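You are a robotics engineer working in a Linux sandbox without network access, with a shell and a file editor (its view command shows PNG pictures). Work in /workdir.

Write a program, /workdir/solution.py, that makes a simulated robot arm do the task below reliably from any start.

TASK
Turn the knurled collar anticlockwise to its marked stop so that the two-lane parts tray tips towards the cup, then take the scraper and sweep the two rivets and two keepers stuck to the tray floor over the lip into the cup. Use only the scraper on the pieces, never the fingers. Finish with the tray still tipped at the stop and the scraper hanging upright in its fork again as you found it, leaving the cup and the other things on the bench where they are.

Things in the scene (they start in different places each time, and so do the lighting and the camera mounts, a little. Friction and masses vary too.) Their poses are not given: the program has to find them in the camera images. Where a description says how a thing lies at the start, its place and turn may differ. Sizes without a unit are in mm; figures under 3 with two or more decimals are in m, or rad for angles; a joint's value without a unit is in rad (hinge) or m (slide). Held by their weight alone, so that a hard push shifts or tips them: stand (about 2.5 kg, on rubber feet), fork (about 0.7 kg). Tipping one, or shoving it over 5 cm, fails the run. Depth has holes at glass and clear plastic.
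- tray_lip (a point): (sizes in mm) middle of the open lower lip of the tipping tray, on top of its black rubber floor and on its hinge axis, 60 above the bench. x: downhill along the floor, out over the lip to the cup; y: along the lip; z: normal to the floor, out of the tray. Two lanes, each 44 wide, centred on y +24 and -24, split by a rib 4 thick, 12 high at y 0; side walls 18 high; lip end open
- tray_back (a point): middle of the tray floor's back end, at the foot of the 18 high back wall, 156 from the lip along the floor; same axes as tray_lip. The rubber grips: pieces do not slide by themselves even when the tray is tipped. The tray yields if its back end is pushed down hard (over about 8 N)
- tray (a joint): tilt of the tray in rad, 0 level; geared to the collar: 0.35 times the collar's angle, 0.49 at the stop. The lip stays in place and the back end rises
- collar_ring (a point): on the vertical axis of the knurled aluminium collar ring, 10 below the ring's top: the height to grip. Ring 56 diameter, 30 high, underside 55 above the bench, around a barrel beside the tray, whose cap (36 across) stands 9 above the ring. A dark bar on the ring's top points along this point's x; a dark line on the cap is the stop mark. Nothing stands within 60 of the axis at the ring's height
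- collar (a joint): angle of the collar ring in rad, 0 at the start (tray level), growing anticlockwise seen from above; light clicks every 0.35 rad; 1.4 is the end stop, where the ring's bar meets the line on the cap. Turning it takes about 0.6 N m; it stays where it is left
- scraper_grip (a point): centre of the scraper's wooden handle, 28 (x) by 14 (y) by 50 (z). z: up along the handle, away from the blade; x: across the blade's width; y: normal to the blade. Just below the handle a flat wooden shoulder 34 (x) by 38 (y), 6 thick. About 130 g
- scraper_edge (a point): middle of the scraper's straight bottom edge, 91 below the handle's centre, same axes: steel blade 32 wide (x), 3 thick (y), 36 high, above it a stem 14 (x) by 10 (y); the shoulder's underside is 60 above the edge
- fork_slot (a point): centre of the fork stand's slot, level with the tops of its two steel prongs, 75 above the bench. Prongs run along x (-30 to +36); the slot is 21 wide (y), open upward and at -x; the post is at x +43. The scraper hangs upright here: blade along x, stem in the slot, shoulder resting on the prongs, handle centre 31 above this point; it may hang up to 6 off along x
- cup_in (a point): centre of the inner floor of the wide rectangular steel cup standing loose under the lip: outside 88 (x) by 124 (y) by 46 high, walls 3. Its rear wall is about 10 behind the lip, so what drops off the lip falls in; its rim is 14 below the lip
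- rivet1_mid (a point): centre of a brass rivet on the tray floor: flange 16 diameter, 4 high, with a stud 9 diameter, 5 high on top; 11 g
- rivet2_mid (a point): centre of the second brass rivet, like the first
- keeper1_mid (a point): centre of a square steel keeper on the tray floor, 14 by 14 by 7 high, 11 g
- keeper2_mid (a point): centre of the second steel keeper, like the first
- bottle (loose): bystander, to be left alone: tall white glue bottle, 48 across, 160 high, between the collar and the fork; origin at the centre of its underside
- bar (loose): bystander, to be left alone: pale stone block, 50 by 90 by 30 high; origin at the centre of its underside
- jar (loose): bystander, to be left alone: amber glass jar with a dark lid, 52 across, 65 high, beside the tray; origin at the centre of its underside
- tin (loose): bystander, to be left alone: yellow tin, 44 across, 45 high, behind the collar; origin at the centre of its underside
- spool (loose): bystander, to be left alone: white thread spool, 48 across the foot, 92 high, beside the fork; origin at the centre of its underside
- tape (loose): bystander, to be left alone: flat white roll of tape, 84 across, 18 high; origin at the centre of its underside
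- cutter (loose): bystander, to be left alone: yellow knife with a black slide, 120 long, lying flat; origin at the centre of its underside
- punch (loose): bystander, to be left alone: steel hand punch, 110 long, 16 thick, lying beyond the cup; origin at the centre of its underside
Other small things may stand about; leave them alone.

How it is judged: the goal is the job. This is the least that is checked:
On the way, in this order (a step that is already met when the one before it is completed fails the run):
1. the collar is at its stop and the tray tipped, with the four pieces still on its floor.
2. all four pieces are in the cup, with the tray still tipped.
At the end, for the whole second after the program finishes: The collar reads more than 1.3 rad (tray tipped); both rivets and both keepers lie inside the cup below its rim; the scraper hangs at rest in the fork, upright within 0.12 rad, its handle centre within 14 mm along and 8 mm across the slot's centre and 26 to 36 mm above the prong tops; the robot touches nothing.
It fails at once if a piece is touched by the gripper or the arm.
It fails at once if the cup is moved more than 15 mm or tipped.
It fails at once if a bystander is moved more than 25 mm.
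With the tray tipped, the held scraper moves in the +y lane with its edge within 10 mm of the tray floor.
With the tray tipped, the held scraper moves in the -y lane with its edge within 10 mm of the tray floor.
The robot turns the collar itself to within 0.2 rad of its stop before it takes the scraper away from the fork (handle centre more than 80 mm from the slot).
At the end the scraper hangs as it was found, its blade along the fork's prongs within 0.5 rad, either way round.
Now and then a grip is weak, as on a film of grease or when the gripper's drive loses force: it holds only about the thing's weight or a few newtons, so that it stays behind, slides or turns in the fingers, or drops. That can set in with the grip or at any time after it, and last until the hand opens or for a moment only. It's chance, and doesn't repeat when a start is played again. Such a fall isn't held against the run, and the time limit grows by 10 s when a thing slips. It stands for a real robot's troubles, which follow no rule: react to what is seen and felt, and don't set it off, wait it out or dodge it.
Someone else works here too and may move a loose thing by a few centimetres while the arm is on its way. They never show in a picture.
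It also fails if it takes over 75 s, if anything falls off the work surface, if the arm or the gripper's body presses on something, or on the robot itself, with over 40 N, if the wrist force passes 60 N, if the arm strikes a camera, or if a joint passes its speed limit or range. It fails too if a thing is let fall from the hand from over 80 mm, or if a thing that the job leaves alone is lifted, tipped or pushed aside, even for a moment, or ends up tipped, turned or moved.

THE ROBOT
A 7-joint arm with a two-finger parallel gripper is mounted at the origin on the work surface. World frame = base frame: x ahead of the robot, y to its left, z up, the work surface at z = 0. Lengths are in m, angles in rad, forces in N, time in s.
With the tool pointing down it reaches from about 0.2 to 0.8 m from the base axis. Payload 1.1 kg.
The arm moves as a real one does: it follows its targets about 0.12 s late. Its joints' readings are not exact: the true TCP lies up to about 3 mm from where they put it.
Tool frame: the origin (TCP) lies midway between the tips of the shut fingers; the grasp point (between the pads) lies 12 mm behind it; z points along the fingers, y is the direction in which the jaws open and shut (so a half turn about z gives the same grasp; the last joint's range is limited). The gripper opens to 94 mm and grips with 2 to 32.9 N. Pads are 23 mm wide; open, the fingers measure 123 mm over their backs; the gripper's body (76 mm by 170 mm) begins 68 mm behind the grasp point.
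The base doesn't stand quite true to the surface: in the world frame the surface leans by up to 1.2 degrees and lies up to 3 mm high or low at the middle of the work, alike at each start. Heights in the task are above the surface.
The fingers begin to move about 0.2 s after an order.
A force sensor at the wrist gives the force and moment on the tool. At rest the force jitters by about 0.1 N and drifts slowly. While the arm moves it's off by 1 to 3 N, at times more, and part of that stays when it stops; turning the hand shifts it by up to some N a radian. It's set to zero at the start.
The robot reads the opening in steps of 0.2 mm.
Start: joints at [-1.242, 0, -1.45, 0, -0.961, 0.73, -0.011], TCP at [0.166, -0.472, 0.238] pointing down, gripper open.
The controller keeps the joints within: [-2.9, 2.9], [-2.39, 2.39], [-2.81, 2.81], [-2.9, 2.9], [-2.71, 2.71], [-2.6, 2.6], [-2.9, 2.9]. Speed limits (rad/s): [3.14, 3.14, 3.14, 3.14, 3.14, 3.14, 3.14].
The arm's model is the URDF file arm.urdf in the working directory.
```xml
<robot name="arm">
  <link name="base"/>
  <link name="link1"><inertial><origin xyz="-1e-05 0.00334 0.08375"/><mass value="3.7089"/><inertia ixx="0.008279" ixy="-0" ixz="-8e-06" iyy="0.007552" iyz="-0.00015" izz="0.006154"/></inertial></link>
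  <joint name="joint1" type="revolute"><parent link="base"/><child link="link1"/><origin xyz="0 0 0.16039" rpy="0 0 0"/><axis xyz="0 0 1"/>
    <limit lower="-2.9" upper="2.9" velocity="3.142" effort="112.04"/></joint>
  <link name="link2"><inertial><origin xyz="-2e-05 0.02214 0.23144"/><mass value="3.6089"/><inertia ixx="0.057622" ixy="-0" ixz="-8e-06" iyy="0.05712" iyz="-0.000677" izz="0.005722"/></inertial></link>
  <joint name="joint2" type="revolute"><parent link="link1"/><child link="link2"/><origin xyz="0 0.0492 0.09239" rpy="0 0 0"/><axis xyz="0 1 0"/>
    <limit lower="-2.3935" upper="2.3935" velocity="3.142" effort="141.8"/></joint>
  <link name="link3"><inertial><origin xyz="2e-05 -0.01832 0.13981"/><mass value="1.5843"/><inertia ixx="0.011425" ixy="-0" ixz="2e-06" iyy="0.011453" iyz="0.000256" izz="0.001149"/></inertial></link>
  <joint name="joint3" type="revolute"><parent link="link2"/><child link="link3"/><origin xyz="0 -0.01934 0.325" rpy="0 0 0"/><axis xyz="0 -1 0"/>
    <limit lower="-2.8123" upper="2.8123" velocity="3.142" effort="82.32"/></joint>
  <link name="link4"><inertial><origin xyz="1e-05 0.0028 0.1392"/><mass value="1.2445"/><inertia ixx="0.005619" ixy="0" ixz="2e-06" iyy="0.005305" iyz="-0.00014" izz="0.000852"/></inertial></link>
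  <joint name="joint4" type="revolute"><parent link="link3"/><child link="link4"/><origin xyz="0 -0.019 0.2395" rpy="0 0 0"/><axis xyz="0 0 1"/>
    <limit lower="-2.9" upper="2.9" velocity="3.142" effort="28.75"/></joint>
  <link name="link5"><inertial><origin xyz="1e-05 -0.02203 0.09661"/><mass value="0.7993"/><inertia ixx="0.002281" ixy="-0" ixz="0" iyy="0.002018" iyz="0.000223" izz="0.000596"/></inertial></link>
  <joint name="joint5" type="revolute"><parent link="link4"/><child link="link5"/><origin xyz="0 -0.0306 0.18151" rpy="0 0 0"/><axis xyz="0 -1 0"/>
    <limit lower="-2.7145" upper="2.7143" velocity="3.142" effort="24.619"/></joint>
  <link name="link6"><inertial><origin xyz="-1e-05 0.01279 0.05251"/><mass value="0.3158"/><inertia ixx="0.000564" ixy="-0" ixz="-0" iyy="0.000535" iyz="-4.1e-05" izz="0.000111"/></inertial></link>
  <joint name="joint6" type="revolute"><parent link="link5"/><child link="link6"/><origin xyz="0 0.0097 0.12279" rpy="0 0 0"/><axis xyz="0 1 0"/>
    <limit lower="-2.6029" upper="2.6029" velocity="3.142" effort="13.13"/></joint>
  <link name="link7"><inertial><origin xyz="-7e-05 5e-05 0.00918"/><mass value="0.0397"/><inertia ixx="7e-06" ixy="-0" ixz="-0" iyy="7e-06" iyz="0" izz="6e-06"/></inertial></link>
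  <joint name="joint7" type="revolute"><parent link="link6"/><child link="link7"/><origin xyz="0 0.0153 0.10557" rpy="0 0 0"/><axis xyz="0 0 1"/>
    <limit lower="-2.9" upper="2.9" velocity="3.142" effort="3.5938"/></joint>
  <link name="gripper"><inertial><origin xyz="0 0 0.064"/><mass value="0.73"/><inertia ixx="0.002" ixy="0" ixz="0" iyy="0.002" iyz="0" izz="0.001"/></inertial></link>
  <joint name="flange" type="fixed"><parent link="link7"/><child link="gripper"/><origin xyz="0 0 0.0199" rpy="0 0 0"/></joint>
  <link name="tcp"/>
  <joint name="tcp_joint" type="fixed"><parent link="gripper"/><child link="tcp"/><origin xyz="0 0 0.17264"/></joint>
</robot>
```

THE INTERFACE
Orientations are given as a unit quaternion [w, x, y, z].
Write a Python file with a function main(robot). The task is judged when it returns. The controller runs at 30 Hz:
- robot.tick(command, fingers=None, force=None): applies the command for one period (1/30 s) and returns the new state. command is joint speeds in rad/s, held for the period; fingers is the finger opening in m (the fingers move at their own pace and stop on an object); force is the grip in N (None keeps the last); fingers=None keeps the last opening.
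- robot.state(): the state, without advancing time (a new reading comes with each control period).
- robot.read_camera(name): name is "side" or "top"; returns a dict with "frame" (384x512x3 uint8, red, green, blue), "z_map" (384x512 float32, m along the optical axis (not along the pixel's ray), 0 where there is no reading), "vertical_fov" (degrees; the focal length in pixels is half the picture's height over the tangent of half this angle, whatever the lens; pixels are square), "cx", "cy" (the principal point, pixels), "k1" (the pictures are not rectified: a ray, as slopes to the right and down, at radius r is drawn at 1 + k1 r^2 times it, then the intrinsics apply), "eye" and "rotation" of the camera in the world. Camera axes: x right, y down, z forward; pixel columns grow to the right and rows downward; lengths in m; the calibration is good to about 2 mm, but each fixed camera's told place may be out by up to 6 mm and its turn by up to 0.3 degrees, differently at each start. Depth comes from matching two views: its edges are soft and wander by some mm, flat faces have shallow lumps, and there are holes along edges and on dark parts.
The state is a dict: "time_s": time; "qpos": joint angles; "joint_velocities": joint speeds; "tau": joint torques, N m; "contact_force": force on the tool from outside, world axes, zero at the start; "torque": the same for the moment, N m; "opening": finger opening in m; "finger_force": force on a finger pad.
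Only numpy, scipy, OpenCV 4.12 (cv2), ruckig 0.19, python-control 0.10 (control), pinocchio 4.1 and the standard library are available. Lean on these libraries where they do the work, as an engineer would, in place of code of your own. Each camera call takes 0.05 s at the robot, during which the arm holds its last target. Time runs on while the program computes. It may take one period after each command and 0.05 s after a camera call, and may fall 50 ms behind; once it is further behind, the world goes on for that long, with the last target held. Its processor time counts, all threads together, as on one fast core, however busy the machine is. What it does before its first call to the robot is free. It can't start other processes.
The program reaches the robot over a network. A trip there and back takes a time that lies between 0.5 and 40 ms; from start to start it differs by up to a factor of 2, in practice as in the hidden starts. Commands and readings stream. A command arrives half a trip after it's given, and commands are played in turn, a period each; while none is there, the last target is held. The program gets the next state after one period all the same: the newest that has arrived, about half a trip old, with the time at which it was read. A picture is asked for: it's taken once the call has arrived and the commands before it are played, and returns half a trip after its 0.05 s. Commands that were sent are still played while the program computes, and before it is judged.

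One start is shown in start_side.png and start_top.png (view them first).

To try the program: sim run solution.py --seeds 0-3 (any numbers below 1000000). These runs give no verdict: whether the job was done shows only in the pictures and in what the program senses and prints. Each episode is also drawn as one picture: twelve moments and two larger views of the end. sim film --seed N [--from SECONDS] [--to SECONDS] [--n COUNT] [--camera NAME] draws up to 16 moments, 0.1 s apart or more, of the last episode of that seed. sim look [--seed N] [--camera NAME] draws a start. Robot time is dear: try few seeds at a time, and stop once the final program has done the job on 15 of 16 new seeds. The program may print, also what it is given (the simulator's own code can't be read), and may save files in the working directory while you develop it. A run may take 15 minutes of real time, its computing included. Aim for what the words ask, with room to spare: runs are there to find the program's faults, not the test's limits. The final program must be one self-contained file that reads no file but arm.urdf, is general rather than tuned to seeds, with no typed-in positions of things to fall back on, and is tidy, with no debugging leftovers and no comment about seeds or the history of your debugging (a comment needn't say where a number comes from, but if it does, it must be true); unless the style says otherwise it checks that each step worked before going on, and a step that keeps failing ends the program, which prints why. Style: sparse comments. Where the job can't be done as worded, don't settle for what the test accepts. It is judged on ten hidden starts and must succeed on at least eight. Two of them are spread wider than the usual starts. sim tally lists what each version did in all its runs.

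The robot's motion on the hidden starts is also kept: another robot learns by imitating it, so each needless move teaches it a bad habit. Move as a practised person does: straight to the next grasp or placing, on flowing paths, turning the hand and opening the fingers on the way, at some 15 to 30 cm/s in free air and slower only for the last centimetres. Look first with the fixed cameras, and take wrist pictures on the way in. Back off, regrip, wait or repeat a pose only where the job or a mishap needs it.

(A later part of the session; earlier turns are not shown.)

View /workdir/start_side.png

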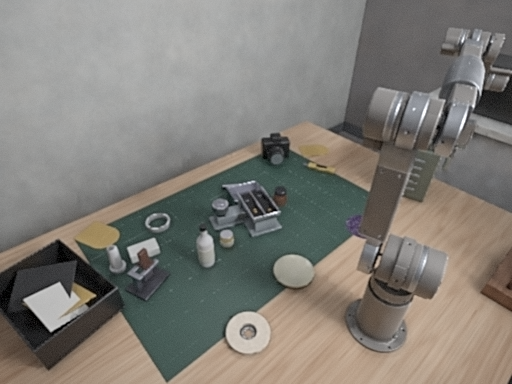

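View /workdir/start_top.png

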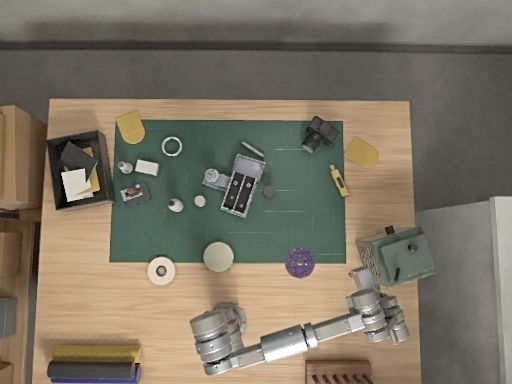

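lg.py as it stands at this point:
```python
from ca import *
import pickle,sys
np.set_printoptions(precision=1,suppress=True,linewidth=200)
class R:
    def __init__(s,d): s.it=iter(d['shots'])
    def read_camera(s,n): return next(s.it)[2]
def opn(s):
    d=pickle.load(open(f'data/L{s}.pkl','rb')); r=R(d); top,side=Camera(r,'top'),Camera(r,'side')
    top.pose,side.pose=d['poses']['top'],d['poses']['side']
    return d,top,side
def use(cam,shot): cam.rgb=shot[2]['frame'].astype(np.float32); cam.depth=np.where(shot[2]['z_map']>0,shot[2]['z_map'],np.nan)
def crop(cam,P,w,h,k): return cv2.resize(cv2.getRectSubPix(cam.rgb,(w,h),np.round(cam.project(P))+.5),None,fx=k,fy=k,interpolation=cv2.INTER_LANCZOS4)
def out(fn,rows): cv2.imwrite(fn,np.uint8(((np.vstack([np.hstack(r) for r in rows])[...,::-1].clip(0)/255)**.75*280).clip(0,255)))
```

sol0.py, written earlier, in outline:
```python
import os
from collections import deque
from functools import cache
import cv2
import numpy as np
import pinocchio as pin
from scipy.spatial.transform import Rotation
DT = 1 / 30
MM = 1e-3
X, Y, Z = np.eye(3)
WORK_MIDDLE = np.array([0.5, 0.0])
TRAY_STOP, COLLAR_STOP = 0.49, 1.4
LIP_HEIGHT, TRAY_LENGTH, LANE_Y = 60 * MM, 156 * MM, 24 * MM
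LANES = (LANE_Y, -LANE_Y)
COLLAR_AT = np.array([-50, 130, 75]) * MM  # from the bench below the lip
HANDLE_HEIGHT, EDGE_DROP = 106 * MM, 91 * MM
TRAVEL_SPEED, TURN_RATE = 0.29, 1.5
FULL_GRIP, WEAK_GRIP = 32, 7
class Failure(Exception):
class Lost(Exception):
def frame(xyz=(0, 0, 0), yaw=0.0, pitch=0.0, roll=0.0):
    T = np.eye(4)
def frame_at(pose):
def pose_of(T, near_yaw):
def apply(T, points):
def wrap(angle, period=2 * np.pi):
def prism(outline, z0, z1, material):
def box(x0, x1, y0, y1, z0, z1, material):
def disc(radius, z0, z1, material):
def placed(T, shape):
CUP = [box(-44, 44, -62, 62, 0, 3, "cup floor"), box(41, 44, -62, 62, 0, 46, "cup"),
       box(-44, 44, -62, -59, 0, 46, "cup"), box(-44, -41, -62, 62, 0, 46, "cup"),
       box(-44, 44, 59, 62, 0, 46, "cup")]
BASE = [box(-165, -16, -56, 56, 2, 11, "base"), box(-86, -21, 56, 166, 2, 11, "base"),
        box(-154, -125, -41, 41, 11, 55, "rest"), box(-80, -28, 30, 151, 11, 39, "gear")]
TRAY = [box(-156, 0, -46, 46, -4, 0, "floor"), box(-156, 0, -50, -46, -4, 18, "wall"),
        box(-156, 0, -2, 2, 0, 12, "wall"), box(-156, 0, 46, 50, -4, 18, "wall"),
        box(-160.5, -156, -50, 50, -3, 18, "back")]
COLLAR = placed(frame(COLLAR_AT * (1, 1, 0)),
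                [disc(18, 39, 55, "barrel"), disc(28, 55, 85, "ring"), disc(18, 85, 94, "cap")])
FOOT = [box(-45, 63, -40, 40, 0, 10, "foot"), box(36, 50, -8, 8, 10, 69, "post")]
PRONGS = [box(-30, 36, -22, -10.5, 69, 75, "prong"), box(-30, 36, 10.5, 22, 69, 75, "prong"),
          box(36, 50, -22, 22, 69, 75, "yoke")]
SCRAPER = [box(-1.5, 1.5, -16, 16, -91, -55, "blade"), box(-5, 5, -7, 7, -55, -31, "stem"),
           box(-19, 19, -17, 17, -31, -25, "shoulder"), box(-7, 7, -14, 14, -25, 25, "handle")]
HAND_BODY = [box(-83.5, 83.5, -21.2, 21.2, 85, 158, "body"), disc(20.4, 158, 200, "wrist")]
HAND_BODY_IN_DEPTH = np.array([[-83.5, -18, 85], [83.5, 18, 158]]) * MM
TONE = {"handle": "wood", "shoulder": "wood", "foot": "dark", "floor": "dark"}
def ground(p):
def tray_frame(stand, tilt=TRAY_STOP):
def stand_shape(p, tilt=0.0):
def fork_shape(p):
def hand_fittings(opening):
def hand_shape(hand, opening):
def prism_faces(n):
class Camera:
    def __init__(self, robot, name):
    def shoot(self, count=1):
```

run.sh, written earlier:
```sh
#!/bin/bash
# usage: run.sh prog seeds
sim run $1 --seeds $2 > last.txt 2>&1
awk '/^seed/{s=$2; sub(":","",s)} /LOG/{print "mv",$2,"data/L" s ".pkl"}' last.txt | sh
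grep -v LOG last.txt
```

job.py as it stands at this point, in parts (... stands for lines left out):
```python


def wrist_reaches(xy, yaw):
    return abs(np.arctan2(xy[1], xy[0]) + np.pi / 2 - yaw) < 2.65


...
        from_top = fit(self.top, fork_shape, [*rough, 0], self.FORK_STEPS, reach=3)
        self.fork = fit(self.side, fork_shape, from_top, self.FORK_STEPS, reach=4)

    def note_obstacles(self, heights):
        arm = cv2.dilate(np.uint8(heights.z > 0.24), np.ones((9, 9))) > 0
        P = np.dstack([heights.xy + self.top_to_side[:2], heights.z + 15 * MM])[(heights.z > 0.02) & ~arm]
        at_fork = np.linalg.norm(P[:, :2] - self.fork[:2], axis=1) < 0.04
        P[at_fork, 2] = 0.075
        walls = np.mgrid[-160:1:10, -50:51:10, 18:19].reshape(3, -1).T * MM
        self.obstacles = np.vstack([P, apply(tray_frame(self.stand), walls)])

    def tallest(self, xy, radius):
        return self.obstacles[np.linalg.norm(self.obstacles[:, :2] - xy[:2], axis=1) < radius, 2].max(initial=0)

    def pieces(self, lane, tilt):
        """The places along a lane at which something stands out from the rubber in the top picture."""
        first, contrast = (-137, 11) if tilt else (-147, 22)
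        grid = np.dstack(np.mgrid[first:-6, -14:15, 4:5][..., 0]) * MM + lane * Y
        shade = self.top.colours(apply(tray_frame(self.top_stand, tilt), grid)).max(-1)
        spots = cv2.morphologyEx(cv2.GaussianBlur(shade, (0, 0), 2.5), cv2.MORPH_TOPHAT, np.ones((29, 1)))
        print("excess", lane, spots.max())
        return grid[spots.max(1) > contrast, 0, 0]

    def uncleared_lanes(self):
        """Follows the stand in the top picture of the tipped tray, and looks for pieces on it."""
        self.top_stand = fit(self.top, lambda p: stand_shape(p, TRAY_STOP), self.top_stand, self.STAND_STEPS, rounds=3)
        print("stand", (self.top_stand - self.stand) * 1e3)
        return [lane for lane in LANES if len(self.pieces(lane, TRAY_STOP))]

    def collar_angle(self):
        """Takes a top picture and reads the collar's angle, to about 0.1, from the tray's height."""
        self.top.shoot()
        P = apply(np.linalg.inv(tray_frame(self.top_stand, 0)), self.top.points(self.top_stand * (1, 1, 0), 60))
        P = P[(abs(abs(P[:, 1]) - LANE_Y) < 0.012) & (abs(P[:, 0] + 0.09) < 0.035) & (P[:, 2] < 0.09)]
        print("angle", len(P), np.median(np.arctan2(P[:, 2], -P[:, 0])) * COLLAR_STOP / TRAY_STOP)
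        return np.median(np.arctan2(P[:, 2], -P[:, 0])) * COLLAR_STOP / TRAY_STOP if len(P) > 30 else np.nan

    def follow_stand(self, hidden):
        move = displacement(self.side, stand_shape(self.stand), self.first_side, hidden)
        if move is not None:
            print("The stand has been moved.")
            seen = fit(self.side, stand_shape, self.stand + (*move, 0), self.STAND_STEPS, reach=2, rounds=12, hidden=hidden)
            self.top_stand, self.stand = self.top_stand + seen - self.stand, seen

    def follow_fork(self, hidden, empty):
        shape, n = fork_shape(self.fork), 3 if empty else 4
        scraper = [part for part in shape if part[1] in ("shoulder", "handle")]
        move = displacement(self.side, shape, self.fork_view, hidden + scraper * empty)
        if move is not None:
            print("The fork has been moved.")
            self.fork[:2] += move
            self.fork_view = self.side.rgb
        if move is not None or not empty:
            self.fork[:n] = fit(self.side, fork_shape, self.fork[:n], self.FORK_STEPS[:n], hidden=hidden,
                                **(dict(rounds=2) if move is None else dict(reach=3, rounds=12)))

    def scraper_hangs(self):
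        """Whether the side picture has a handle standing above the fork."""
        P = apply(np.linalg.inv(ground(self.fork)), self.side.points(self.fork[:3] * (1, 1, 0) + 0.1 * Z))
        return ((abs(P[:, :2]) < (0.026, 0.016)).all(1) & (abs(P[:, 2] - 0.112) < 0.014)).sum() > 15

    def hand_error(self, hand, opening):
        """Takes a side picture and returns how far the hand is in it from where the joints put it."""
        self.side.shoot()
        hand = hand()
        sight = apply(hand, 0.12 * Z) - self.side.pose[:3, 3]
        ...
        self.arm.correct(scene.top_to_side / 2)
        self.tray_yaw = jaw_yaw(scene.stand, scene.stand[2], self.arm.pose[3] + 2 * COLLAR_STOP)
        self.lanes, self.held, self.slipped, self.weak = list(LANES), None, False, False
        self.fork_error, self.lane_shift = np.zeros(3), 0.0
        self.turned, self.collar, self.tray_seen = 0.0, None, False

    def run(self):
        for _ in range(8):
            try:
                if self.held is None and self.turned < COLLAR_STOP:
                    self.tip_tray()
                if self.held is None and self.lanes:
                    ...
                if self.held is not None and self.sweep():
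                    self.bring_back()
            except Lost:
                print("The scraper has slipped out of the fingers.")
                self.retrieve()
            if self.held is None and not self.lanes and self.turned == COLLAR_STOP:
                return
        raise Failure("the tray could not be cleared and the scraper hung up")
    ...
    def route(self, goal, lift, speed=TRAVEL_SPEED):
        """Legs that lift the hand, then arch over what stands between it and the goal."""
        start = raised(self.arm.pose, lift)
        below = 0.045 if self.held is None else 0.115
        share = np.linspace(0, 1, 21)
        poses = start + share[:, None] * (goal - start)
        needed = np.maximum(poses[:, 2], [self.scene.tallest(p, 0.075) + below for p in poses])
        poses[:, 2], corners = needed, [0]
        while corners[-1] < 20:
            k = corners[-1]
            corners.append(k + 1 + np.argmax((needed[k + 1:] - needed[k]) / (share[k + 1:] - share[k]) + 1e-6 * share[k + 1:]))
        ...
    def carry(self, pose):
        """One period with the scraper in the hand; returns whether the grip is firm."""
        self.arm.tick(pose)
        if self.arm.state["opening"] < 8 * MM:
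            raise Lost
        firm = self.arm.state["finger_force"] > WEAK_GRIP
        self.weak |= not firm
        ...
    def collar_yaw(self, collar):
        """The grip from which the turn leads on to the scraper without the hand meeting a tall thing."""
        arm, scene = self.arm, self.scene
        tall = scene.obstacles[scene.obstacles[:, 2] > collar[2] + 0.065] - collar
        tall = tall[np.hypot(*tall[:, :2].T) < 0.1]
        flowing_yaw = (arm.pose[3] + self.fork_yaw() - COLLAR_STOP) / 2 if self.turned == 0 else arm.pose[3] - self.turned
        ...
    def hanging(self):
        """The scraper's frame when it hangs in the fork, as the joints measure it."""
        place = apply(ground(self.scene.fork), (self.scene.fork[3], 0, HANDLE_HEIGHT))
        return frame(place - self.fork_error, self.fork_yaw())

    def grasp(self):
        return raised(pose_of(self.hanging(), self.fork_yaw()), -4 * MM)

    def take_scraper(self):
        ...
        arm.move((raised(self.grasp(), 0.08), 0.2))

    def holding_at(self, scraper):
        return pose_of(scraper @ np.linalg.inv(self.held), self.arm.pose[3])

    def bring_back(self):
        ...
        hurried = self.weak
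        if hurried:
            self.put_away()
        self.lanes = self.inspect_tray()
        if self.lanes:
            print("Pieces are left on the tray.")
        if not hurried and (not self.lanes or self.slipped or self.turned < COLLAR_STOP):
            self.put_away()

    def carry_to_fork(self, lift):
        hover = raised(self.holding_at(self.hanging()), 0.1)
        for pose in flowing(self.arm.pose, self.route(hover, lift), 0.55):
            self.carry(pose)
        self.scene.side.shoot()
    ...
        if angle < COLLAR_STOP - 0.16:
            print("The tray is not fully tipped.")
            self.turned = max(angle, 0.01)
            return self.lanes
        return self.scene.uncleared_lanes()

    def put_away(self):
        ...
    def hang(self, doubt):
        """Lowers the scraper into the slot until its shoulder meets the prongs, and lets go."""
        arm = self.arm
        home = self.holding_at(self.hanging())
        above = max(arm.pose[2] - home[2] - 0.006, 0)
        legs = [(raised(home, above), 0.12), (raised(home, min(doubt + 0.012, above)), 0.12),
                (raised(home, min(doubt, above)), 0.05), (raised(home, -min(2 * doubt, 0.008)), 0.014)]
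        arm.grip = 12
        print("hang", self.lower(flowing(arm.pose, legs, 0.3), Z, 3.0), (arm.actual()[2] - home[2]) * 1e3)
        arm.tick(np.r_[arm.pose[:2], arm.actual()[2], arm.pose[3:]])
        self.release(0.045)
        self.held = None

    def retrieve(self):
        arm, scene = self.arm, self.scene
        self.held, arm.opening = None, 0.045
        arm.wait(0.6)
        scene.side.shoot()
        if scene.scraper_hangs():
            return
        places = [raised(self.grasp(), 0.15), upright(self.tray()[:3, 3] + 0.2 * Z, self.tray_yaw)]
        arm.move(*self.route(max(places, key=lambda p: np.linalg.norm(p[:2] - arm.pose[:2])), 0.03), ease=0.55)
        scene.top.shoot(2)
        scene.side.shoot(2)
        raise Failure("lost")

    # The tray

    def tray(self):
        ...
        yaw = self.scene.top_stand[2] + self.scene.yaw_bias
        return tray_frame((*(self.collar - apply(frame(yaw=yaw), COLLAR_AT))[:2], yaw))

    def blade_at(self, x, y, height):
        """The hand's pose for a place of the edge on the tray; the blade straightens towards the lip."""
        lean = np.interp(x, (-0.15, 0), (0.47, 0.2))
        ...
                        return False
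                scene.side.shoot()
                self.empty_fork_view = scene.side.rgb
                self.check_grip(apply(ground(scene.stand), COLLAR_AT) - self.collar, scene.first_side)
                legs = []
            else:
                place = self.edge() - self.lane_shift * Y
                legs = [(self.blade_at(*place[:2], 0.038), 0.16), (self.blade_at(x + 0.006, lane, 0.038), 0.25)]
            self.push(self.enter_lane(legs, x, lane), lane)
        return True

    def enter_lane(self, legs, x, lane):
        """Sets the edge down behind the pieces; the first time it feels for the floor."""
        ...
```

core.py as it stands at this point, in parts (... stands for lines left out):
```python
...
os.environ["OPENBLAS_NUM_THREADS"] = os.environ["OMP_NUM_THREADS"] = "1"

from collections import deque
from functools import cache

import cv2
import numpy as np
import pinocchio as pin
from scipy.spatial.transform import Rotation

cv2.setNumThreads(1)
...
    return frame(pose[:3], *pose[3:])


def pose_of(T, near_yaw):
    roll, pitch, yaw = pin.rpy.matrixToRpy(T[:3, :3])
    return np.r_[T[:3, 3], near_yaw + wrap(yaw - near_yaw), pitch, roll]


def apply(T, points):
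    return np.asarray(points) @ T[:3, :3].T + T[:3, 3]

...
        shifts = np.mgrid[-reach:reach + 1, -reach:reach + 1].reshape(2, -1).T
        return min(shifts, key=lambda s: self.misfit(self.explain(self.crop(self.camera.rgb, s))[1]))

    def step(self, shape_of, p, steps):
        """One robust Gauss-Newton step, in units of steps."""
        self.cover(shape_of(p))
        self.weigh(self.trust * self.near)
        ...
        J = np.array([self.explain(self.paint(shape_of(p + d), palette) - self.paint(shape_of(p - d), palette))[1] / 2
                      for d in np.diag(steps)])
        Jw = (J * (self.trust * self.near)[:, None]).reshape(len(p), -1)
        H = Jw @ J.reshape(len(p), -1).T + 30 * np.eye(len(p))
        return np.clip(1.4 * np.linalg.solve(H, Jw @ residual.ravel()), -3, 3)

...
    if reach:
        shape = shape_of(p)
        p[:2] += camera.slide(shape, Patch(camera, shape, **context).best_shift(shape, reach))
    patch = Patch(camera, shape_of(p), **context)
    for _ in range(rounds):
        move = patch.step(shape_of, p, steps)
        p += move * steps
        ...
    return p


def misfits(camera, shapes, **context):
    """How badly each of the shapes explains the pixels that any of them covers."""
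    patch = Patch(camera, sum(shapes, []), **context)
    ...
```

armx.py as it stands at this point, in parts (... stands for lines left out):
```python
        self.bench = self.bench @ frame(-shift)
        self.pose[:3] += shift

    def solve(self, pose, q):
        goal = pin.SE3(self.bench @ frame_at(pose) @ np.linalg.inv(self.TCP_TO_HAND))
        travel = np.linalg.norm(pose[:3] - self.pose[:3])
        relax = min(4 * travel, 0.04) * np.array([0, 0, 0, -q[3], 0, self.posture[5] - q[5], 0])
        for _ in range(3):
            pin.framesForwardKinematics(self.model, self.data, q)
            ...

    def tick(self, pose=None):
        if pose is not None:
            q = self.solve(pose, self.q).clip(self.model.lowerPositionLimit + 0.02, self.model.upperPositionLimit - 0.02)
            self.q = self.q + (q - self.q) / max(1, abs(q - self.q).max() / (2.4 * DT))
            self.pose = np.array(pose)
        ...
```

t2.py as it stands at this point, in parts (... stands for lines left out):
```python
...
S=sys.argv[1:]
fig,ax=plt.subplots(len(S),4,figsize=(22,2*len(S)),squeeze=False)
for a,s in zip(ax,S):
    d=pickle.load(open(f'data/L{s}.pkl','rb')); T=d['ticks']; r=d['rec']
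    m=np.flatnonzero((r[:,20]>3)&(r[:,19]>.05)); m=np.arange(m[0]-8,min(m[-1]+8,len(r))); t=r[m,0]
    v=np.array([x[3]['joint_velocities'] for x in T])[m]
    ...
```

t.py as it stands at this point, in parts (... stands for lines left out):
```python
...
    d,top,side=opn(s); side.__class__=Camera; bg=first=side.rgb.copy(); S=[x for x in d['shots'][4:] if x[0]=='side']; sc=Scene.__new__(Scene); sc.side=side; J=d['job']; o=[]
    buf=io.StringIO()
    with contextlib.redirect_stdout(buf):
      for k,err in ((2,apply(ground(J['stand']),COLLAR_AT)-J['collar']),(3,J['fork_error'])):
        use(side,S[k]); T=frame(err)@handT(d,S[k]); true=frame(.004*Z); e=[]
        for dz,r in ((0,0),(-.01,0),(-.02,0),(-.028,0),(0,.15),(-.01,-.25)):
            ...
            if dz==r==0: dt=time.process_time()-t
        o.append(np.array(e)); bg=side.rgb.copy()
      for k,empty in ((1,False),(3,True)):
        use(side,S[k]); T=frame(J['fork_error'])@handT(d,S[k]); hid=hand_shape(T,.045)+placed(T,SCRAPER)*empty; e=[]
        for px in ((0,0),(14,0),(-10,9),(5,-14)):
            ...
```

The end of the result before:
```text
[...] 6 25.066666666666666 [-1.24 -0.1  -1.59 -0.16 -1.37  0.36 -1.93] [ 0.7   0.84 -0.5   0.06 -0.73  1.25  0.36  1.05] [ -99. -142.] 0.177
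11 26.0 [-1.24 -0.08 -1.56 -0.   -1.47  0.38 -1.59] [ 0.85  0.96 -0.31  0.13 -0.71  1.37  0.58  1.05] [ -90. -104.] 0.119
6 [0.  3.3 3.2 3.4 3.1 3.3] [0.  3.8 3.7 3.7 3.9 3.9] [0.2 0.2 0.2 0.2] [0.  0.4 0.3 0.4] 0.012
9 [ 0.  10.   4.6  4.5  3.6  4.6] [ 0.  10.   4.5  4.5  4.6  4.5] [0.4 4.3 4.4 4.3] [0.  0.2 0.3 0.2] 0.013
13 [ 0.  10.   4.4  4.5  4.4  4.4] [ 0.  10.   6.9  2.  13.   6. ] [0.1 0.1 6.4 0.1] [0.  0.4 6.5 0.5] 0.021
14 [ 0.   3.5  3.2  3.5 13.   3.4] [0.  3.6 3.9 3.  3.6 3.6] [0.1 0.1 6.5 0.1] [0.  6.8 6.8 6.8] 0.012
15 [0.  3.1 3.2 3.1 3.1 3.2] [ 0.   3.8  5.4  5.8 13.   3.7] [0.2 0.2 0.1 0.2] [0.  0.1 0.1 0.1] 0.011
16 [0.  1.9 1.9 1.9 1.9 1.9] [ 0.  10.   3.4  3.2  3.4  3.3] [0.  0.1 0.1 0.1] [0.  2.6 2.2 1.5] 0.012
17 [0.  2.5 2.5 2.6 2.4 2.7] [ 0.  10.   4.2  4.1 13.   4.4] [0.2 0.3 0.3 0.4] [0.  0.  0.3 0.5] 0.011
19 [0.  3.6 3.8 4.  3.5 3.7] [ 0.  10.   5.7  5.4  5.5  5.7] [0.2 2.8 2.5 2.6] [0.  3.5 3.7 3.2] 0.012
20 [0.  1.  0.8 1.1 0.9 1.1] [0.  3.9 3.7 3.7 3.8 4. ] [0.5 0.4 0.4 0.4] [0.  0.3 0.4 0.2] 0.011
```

```bash
cd /workdir; python - <<'E'
s=open('job.py').read()
a=s.index("            self.fork[:n] = fit("); b=s.index("\n\n",a)
s=s[:a]+"            self.fork[:n] = fit(self.side, fork_shape, self.fork[:n], self.FORK_STEPS[:n], hidden=hidden)"+s[b:]
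s=s.replace("self.FORK_STEPS[:n], hidden=hidden)","self.FORK_STEPS[:n],\n                                rounds=2 if move is None else 10, hidden=hidden)")
s=s.replace("self.STAND_STEPS, reach=2, rounds=12, hidden","self.STAND_STEPS, rounds=12, hidden")
open('job.py','w').write(s)
E
cat > f_drop.py <<'E'

ST=dict(n=0)
def FAULT(j,f,g):
    if j.held is not None and ST['n']==0:
        a=j.scene.fork[:2]; b=apply(j.tray(),(-.13,0,0))[:2]; u=(j.arm.pose[:2]-a)@(b-a)/((b-a)@(b-a))
        if u>.12+(j.scene.stand[0]*1e4%1)*.6: ST['n']=1; print('INJECT',u)
    if 0<ST['n']<7: ST['n']+=1; return .022,g
    return f,g
E
cat core.py armx.py job.py logx.py f_drop.py dev.py > exp.py; ./run.sh exp.py 26-31 | grep -v -E "drawn|excess|rear"; cat > t.py <<'E'
from lg import *
rows=[[],[]]
for s in sys.argv[1:]:
    d,top,side=opn(s); r=d['rec']; i=np.flatnonzero(r[:,19]<.008); 
    if not len(i): continue
    c=r[i[0]-4,7:10]*[1,1,0]; T=[x for x in d['shots'][4:] if x[0]=='top']; S=[x for x in d['shots'][4:] if x[0]=='side']
    use(top,T[-1]); use(side,S[-1]); rows[0].append(crop(top,c,80,80,4)); rows[1].append(crop(side,c,107,107,320/107))
out('b.png',rows)
E
python t.py {26..31}
```

View /workdir/b.png

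```text
seed 26: ran (15.68 s, 0.43 s of it while the program computed)
  peaks (forces smoothed over 0.04 s; joint_speed as a share of its limit): {'wrist_N': 18.62, 'joint_speed': 0.36}
  printed:
    hand [-3.412  2.39   4.11 ]
    likeness [0 0] 0.88941467 0.88941467
    turned 1.4052318737535818 [0.352 0.384 0.392 0.397 0.409 0.419 0.438 0.437 0.472 0.576] True
    miss [ 0.57  -0.937  0.   ]
    hand [-0.808 -1.439  2.452]
    likeness [0 0] 0.9654255 0.9654255
    angle 203 1.4243508703348573
    stand [-0.467 -1.064 -8.889]
    The pieces have slid off the tray by themselves; sweeping both lanes all the same.
    INJECT 0.5856630091064421
    The scraper has slipped out of the fingers.
    Giving up: lost.
seed 27: ran (16.62 s, 0.48 s of it while the program computed)
  peaks (forces smoothed over 0.04 s; joint_speed as a share of its limit): {'wrist_N': 22.15, 'joint_speed': 0.36}
  printed:
    hand [-2.216 -1.503 -0.968]
    likeness [0 0] 0.99222654 0.99222654
    turned 1.405868076836474 [0.424 0.399 0.448 0.452 0.47  0.474 0.479 0.499 0.577 0.677] True
    miss [ 1.472 -2.731  0.   ]
    hand [ 0.004  0.658 -0.03 ]
    likeness [0 0] 0.99257934 0.99257934
    angle 184 1.3915852197772602
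    stand [-0.816  0.233 -4.818]
    INJECT 0.30816614880198323
    The scraper has slipped out of the fingers.
    Giving up: lost.
seed 28: ran (16.12 s, 0.51 s of it while the program computed)
  peaks (forces smoothed over 0.04 s; joint_speed as a share of its limit): {'wrist_N': 22.56, 'joint_speed': 0.36}
  printed:
    hand [-0.857  4.828 -2.091]
    likeness [0 0] 0.99332094 0.99332094
    turned 1.4056881321105295 [0.413 0.421 0.44  0.437 0.464 0.445 0.468 0.465 0.542 0.657] True
    miss [ 1.577 -0.111  0.   ]
    hand [-1.945  0.72   2.788]
    likeness [0 0] 0.98697734 0.98697734
    angle 187 1.3912599878973724
    stand [-0.729  0.    -6.79 ]
    INJECT 0.22127370352252124
    The scraper has slipped out of the fingers.
    Giving up: lost.
seed 29: ran (17.64 s, 0.51 s of it while the program computed)
  peaks (forces smoothed over 0.04 s; joint_speed as a share of its limit): {'wrist_N': 19.99, 'joint_speed': 0.36}
  printed:
    hand [-1.296  2.872 -4.556]
    likeness [0 0] 0.98031276 0.98031276
    turned 1.4049114164608993 [0.47  0.486 0.492 0.511 0.525 0.549 0.548 0.547 0.619 0.725] True
    miss [ 3.261 -0.716  0.   ]
    hand [ 0.343 -3.83   1.281]
    likeness [0 0] 0.9235476 0.9235476
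    angle 210 1.3987662408506598
    stand [-0.153 -0.013  3.768]
    INJECT 0.49415096359418187
    The scraper has slipped out of the fingers.
    Giving up: lost.
seed 30: ran (17.57 s, 0.46 s of it while the program computed)
  peaks (forces smoothed over 0.04 s; joint_speed as a share of its limit): {'wrist_N': 22.73, 'joint_speed': 0.36}
  printed:
    hand [0.734 1.312 0.669]
    likeness [0 0] 0.9810416 0.9810416
    turned 1.4057386254033206 [0.412 0.412 0.454 0.457 0.476 0.478 0.492 0.499 0.573 0.672] True
    miss [ 1.118 -0.23   0.   ]
    hand [-1.988  0.277 -1.982]
    likeness [0 0] 0.9800187 0.9800187
    angle 202 1.5094792021127803
    stand [-0.602 -0.722 -0.861]
    INJECT 0.5573654412404928
    The scraper has slipped out of the fingers.
    Giving up: lost.
seed 31: ran (16.23 s, 0.47 s of it while the program computed)
  peaks (forces smoothed over 0.04 s; joint_speed as a share of its limit): {'wrist_N': 24.8, 'joint_speed': 0.37}
  printed:
    hand [-0.13  -0.217  3.058]
    likeness [0 0] 0.9931146 0.9931146
    turned 1.4034950545555285 [0.369 0.353 0.342 0.321 0.349 0.363 0.377 0.402 0.403 0.525] True
    miss [ 1.613 -2.461  0.   ]
    hand [-2.819  0.357 -3.97 ]
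    likeness [0 0] 0.9879747 0.9879747
    angle 172 1.5187529075126973
    stand [ 0.707  0.436 -0.753]
    INJECT 0.20575456898893285
    The scraper has slipped out of the fingers.
    Giving up: lost.
6 run
```

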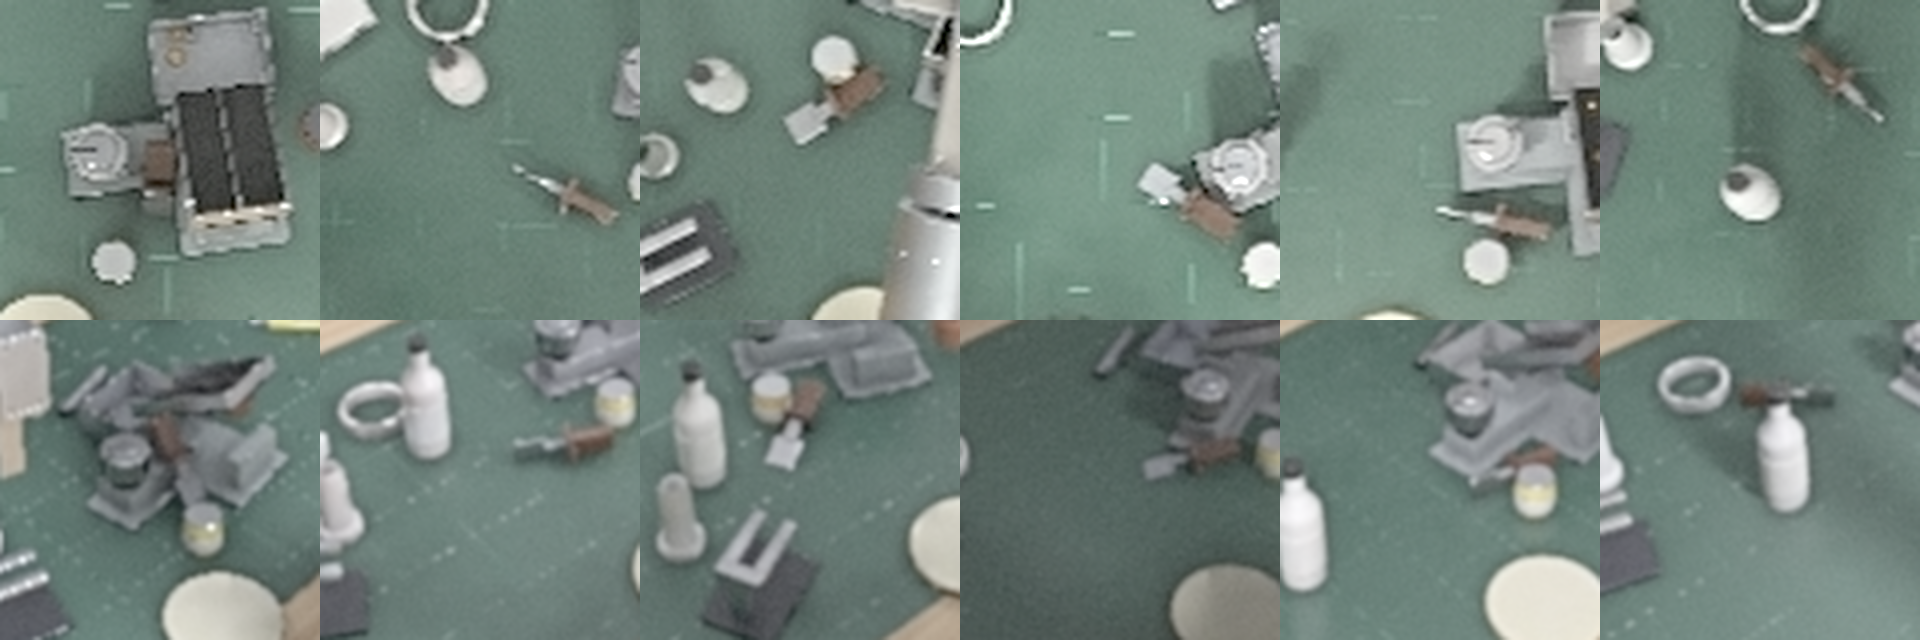

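```bash
cd /workdir; python - <<'E'
def rep(a,b,n=1):
    global s
    assert s.count(a)==n,(s.count(a),a)
    s=s.replace(a,b)
def between(a,b,new):
    global s
    i=s.index(a); j=s.index(b,i) if b else len(s); s=s[:i]+new+s[j:]
s=open('core.py').read()
between("def pose_of(","def apply(",'''def pose_of(T):
    """Position, yaw, pitch and roll, with the yaw in the turn that the last joint reaches."""
    roll, pitch, yaw = pin.rpy.matrixToRpy(T[:3, :3])
    return np.r_[T[:3, 3], neutral_yaw(T[:, 3]) + wrap(yaw - neutral_yaw(T[:, 3])), pitch, roll]


def neutral_yaw(xy):
    return np.arctan2(xy[1], xy[0]) + np.pi / 2


''')
rep('''    def step(self, shape_of, p, steps):
        """One robust Gauss-Newton step, in units of steps."""''','''    def linearise(self, shape_of, p, steps):
        """Robust Gauss-Newton normal equations, in units of steps."""''')
between("        H = Jw @ J","def fit(",'''        return Jw @ J.reshape(len(p), -1).T, Jw @ residual.ravel()


def descend(patches, shape_of, p, steps, rounds):
    for _ in range(rounds):
        H, g = map(sum, zip(*(patch.linearise(shape_of, p, steps) for patch in patches)))
        move = np.clip(1.4 * np.linalg.solve(H + 30 * np.eye(len(p)), g), -3, 3)
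        p = p + move * steps
        if abs(move).max() < 0.12:
            break
    return p


''')
between("    patch = Patch(camera, shape_of(p), **context)\n    for","def misfits",'''    return descend([Patch(camera, shape_of(p), **context)], shape_of, p, steps, rounds)


''')
rep("from scipy.spatial.transform","from scipy.spatial import KDTree\nfrom scipy.spatial.transform")
rep("from functools import cache\n","from functools import cache\nfrom itertools import product\n")
open('core.py','w').write(s)

s=open('armx.py').read()
rep('''    def solve(self, pose, q):
''','''    def solve(self, pose, q, travel):
''')
rep("        travel = np.linalg.norm(pose[:3] - self.pose[:3])\n","")
rep('''        return q

''','''        return q.clip(self.model.lowerPositionLimit + 0.03, self.model.upperPositionLimit - 0.03)

    def reaches(self, *goals):
        q, start = self.q, self.pose
        for goal in goals:
            for pose in np.linspace(start, goal, 15):
                q = self.solve(pose, q, 0.03)
                if abs(frame_at(self.pose_at(q)) - frame_at(pose)).max() > 2 * MM:
                    return False
            start = goal
        return True

''')
rep("self.solve(pose, self.q).clip(self.model.lowerPositionLimit + 0.02, self.model.upperPositionLimit - 0.02)","self.solve(pose, self.q, np.linalg.norm(pose[:3] - self.pose[:3]))")
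open('armx.py','w').write(s)

s=open('job.py').read()
rep("abs(np.arctan2(xy[1], xy[0]) + np.pi / 2 - yaw)","abs(neutral_yaw(xy) - yaw)")
rep("pose_of(self.hanging(), self.fork_yaw())","pose_of(self.hanging())")
rep("pose_of(scraper @ np.linalg.inv(self.held), self.arm.pose[3])","pose_of(scraper @ np.linalg.inv(self.held))")
between("    def note_obstacles","    def pieces",'''    def note_obstacles(self, heights):
        arm = cv2.dilate(np.uint8(heights.z > 0.24), np.ones((9, 9))) > 0
        P = np.dstack([heights.xy + self.top_to_side[:2], heights.z])[(cv2.blur(heights.z, (3, 3)) > 0.01) & ~arm]
        at_fork = np.linalg.norm(P[:, :2] - self.fork[:2], axis=1) < 0.04
        P[at_fork, 2] = np.minimum(P[at_fork, 2], 0.075)
        tray = np.mgrid[-160:1:5, -50:51:5, 18:19].reshape(3, -1).T * MM
        self.obstacles = np.vstack([P, apply(tray_frame(self.stand), tray)])
        self.index = KDTree(self.obstacles[:, :2])

    def tallest(self, xy, radius):
        return self.obstacles[self.index.query_ball_point(xy[:2], radius), 2].max(initial=0)

    def room_for(self, hand, opening):
        """The least height of the fingers, the hand and the wrist above what stands under them."""
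        back = opening / MM / 2 + 12
        points = apply(hand, np.vstack([np.mgrid[x0:x1:nx * 1j, y0:y1:5j, z0:z1:9j].reshape(3, -1).T * MM for x0, x1, nx, y0, y1, z0, z1 in (
            (-back, back, 6, -11, 11, -12, 68), (-88, 88, 15, -24, 24, 65, 160),
            (-18, 18, 4, -60, -20, 58, 105), (-50, 50, 8, -50, 50, 175, 320))]))
        _, near = self.index.query(points[:, :2], 4, distance_upper_bound=5 * MM)
        return (points[:, 2] - np.append(self.obstacles[:, 2], 0)[near].max(1)).min()

    def find_fallen_scraper(self):
        """The frame of the scraper where it lies, found from the wood that is new in the top picture."""
        def wood(rgb, least):
            return (rgb[..., 0] > least * rgb[..., 1]) & (rgb[..., 0] > rgb[..., 1] + 8)

        self.top.shoot(2)
        self.side.shoot(2)
        new = wood(self.top.rgb, 1.15) & (cv2.dilate(np.uint8(wood(self.first_top, 1.1)), np.ones((3, 3))) == 0)
        P = apply(self.top.pose, self.top.rays * self.top.depth[..., None])
        _, blobs, stats, _ = cv2.connectedComponentsWithStats(np.uint8(new & (abs(P[..., 2] - 0.07) < 0.09)))
        areas = stats[1:, cv2.CC_STAT_AREA]
        if areas.max(initial=0) < 20:
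            raise Failure("the scraper has fallen out of sight")
        middle = np.median(P[blobs == 1 + areas.argmax()], axis=0)
        middle[2] = max(middle[2] - 0.008, 0.014)

        def shape(T):
            return placed(T, SCRAPER if T[:3, 2] @ (self.side.pose[:3, 3] - T[:3, 3]) > 0 else SCRAPER[::-1])

        views = ((self.top, self.first_top), (self.side, self.first_side))

        def ranked(frames):
            cost = sum(misfits(camera, [shape(T) for T in frames], backdrop=backdrop) for camera, backdrop in views)
            return [frames[k] for k in cost.argsort()]

        def refined(T):
            def moved(p):
                return frame(p[:3]) @ T @ frame((0, 0, 0), *p[3:])

            patches = [Patch(camera, shape(T), backdrop) for camera, backdrop in views]
            return moved(descend(patches, lambda p: shape(moved(p)), np.zeros(6), np.r_[[MM] * 3, 0.05, 0.02, 0.02], 14))

        guesses = [frame(middle, yaw, pitch) @ frame(6 * MM * Z, spin)
                   for yaw, pitch, spin in product(np.arange(20) * np.pi / 10, (np.pi / 2, 1.0), (0, np.pi / 2))]
        found = ranked([refined(T) for T in ranked(guesses)[:3]])[0]
        lowest = min(v[:, 2].min() for v, _ in shape(found))
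        print("fallen", pose_of(found), found[:3, 2], lowest)
        return frame(-lowest * Z) @ found if lowest < 5 * MM else found

''')
rep('''        below = 0.045 if self.held is None else 0.115
''','''        below = 0.06 if self.held is None else 0.13
''')
rep('''        poses[:, 2], corners = needed, [0]
''','''        if self.held is None:
            over_fork = np.linalg.norm(poses[:, :2] - self.scene.fork[:2], axis=1) < 0.09
            needed = np.maximum(needed, over_fork * (HANDLE_HEIGHT + 0.065))
        poses[:, 2], corners = needed, [0]
''')
rep("> collar[2] + 0.065]","> collar[2] + 0.05]")
rep("        self.fork_error, self.lane_shift = np.zeros(3), 0.0\n","        self.fork_error, self.lane_shift, self.hang_turn, self.resweeps = np.zeros(3), 0.0, 0.0, 0\n")
rep("self.fork_error, self.fork_yaw())","self.fork_error, self.fork_yaw() + self.hang_turn)")
rep('''        self.lanes = self.inspect_tray()
        if self.lanes:
            print("Pieces are left on the tray.")
        if not hurried and (not self.lanes or self.slipped or self.turned < COLLAR_STOP):
            self.put_away()
''','''        self.lanes = self.inspect_tray()
        if self.lanes:
            print("Pieces are left on the tray.")
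            self.resweeps += 1
        if not hurried and (not self.lanes or self.slipped or self.turned < COLLAR_STOP or self.resweeps > 2):
            self.put_away()
        if self.resweeps > 2:
            raise Failure("three sweeps have not cleared the tray")
''')
rep("            return self.lanes\n","            return list(LANES)\n")
rep("            self.push(self.enter_lane(legs, x, lane), lane)\n","            self.push(self.enter_lane(legs, x, lane), lane)\n            self.lanes.remove(lane)\n")
rep("self.check_grip(apply(ground(scene.stand), COLLAR_AT) - self.collar, scene.first_side)","self.check_grip(self.stand_error(), scene.first_side)")
rep("    def blade_at(",'''    def stand_error(self):
        return apply(ground(self.scene.stand), COLLAR_AT) - self.collar

    def blade_at(''')
between("        home = self.holding_at(self.hanging())\n        above","    def retrieve",'''        arm.grip = 12
        for aside in (0, 0.007, -0.007):
            home = self.holding_at(self.hanging() @ frame(aside * X))
            above = arm.pose[2] - home[2] + (0.01 if aside else -0.006)
            heights = ((above, 0.12), (doubt + 0.012, 0.12), (doubt, 0.05), (-min(2 * doubt, 0.008), 0.014))
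            legs = [(raised(arm.pose, 0.015), 0.1)] if aside else []
            legs += [(raised(home, min(h, above) if h > 0 else h), speed) for h, speed in heights]
            touched = self.lower(flowing(arm.pose, legs, 0.3), Z, 3.0)
            print("hang", touched, (arm.actual()[2] - home[2]) * 1e3)
            arm.tick(np.r_[arm.pose[:2], arm.actual()[2], arm.pose[3:]])
            if arm.pose[2] - home[2] < 0.042:
                self.release(0.045)
                self.held, self.hang_turn = None, 0.0
                return
            print("The blade has met a prong.")
        raise Failure("the scraper does not go into its fork")

''')
between("    def retrieve","    # The tray",'''    # A scraper that has fallen

    def retrieve(self):
        """Brings the scraper back to its fork from wherever it has got to."""
        arm, scene = self.arm, self.scene
        self.held, self.hang_turn, arm.opening = None, 0.0, 0.045
        arm.wait(0.5)
        scene.side.shoot()
        if scene.scraper_hangs():
            return
        self.empty_fork_view = scene.side.rgb
        lookouts = raised(self.grasp(), 0.15), upright(apply(self.tray(), (-0.1, -0.1, 0.15)), self.tray_yaw)
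        arm.move(*self.route(max(lookouts, key=lambda p: np.linalg.norm(p[:2] - arm.pose[:2])), 0.02), ease=0.55)
        pick, held, width, self.hang_turn = self.plan_pick(scene.find_fallen_scraper())
        arm.opening = width + 0.02
        arm.move(*self.route(raised(pick, 0.06), 0), (raised(pick, 0.025), 0.1), ease=0.55)
        self.lower(flowing(arm.pose, [(pick, 0.025)], 0.2), Z, 5.0)
        arm.tick(arm.actual())
        if abs(self.close(20) - width) > 5 * MM:
            self.release(arm.state["opening"] + 0.015)
            arm.move((raised(arm.pose, 0.08), 0.15))
            raise Lost
        self.held, self.slipped, arm.grip = held, True, FULL_GRIP
        self.carry_to_fork(0.08)
        self.put_away()
        self.lanes = list({*self.lanes, *self.inspect_tray()})

    def plan_pick(self, scraper):
        """A slanted grip on the lying scraper that is free both there and, stood upright, at the fork."""
        arm, scene = self.arm, self.scene
        by_fork = np.linalg.norm(scraper[:2, 3] - scene.fork[:2]) < np.linalg.norm(scraper[:2, 3] - self.collar[:2])
        error = self.fork_error if by_fork else self.stand_error()
        options = []
        for quarter, slant, along, turn in product(range(4), np.linspace(-1.1, 1.1, 11), (0.0, 0.008), (0, np.pi)):
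            held = np.linalg.inv(frame(along * Z, quarter * np.pi / 2, roll=slant) @ frame(5 * MM * Z))
            pick, home = scraper @ np.linalg.inv(held), self.hanging() @ frame(yaw=turn) @ np.linalg.inv(held)
            width = 0.028 if quarter % 2 else 0.014
            if pick[2, 2] > 0.55 and abs(pick[2, 0]) < 0.4:
                lift = np.clip(2 * MM - scene.room_for(pick, width + 0.02), 0, None)
                if lift < 7 * MM and scene.room_for(home, 0.045) > 3 * MM:
                    pick = frame(lift * Z) @ pick
                    held = np.linalg.solve(pick, scraper)
                    held[0, 3] = 0
                    pick, home = pose_of(frame(-error) @ pick), pose_of(home)
                    cost = 100 * lift + 40 * along + abs(abs(slant) - 0.8) + 0.15 * (abs(pick[3] - arm.pose[3]) + abs(home[3] - pick[3]))
                    options.append((cost, home, (pick, held, width, turn)))
        for _, home, plan in sorted(options, key=lambda o: o[0]):
            if arm.reaches(raised(plan[0], 0.15), plan[0], raised(plan[0], 0.15), raised(home, 0.15), home):
                print("plan", len(options), plan[0], home, plan[2:])
                return plan
        raise Failure("the scraper has fallen where the fingers cannot get at it")

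''')
rep('''        for _ in range(8):
            try:
                if self.held is None and self.turned''','''        lost = False
        for _ in range(8):
            try:
                if lost:
                    self.retrieve()
                    lost = False
                if self.held is None and self.turned''')
rep('''                print("The scraper has slipped out of the fingers.")
                self.retrieve()
            if self.held is None and not self.lanes''','''                print("The scraper is neither in the fingers nor known to be in its fork.")
                lost = True
            if not lost and self.held is None and not self.lanes''')
rep('''        if self.arm.state["opening"] < 8 * MM:
            raise Lost''','''        if self.held is not None and self.arm.state["opening"] < 8 * MM:
            raise Lost''')
open('job.py','w').write(s)
E
cat core.py armx.py job.py > sol0.py; python fake.py sol0
cat > t.py <<'E'
from sol0 import *
from lg import crop,out
import pickle,io,contextlib,time,sys
np.set_printoptions(precision=3,suppress=True,linewidth=200)
M=pin.buildModelFromUrdf('arm.urdf'); rows=[[],[]]
for s in range(26,32):
    d=pickle.load(open(f'data/L{s}.pkl','rb'))
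    class R:
        it=iter(d['shots'][:4]+d['shots'][-4:])
        def read_camera(s,n): return next(s.it)[2]
        def state(s): return d['ticks'][-1][3]
    with contextlib.redirect_stdout(io.StringIO()): j=Job(R(),M)
    j.collar=d['job']['collar']; j.fork_error=d['job']['fork_error']; j.tray_yaw=d['job']['tray_yaw']; j.arm.bench=d['bench']; j.arm.pose=pose_of(frame_at(j.arm.pose_at(j.arm.q)))
    t=time.process_time(); T=j.scene.find_fallen_scraper(); t1=time.process_time()
    try: j.plan_pick(T)
    except Failure as e: print(e)
    print(s,t1-t,time.process_time()-t1)
    for r,c in zip(rows,(j.scene.top,j.scene.side)):
        im=crop(c,T[:3,3],54,54,6).copy(); o=np.round(c.project(T[:3,3]))+.5-26.5
        for v,_ in placed(T,SCRAPER): cv2.polylines(im,[cv2.convexHull(np.int32((c.project(v)-o+.5)*6))],True,(255,255,0))
        r.append(im)
out('b.png',rows)
E
python t.py
```

View /workdir/b.png

```text
0 24.833333333333332 [-1.24 -0.09 -1.57 -0.07 -1.31  0.57 -1.73] [ 0.49  0.77 -0.57  0.05 -0.69  1.13  0.04  1.05] [-101.  -93.] 0.158
6 25.166666666666668 [-1.24 -0.11 -1.58 -0.16 -1.39  0.35 -1.94] [ 0.7   0.84 -0.46  0.06 -0.73  1.25 -0.01  1.05] [ -99. -142.] 0.162
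11 26.133333333333333 [-1.24 -0.08 -1.55 -0.   -1.5   0.37 -1.59] [ 0.85  0.96 -0.27  0.13 -0.72  1.38  0.2   1.05] [ -90. -104.] 0.104
fallen [-0.015 -0.551  0.036 -1.33   0.842  1.488] [-0.953 -0.298  0.055] 0.009034009385321583
the scraper has fallen where the fingers cannot get at it
26 0.652638659 0.007006523000000042
fallen [-0.047 -0.493  0.012 -1.017  1.11   0.118] [ 0.368 -0.819  0.441] -0.03034594772500035
plan 36 [-0.045 -0.497  0.047  0.448 -0.052  0.233] [ 0.466  0.356  0.109  1.053 -0.    -0.88 ] (0.028, 3.141592653589793)
27 0.6414007190000002 0.047399887999999724
fallen [-0.179  0.037  0.038  4.233  0.998  0.511] [-0.772 -0.425  0.473] -0.010220228751795332
the scraper has fallen where the fingers cannot get at it
28 0.8424607929999999 0.09345175600000033
fallen [-0.034 -0.525  0.034 -3.061  1.114 -0.347] [-0.814 -0.406  0.415] -0.007526006883773778
plan 40 [-0.032 -0.527  0.046  1.965 -0.15  -0.258] [0.476 0.387 0.108 1.507 0.    0.88 ] (0.028, 0)
29 0.673893209 0.04924425899999996
fallen [-0.023 -0.49  -0.013 -1.833  0.939  0.335] [-0.515 -0.651  0.558] -0.06813092627619473
plan 48 [-0.022 -0.49   0.06   2.605  0.195  0.134] [ 0.484  0.384  0.11   1.349 -0.     1.1  ] (0.028, 0)
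30 0.679700543 0.06533498399999971
fallen [ 0.026 -0.62   0.029  0.34   1.522  1.631] [ 0.276 -0.961 -0.003] 0.009593824320139829
the scraper has fallen where the fingers cannot get at it
31 0.6182112880000004 0.018420446999999562
```

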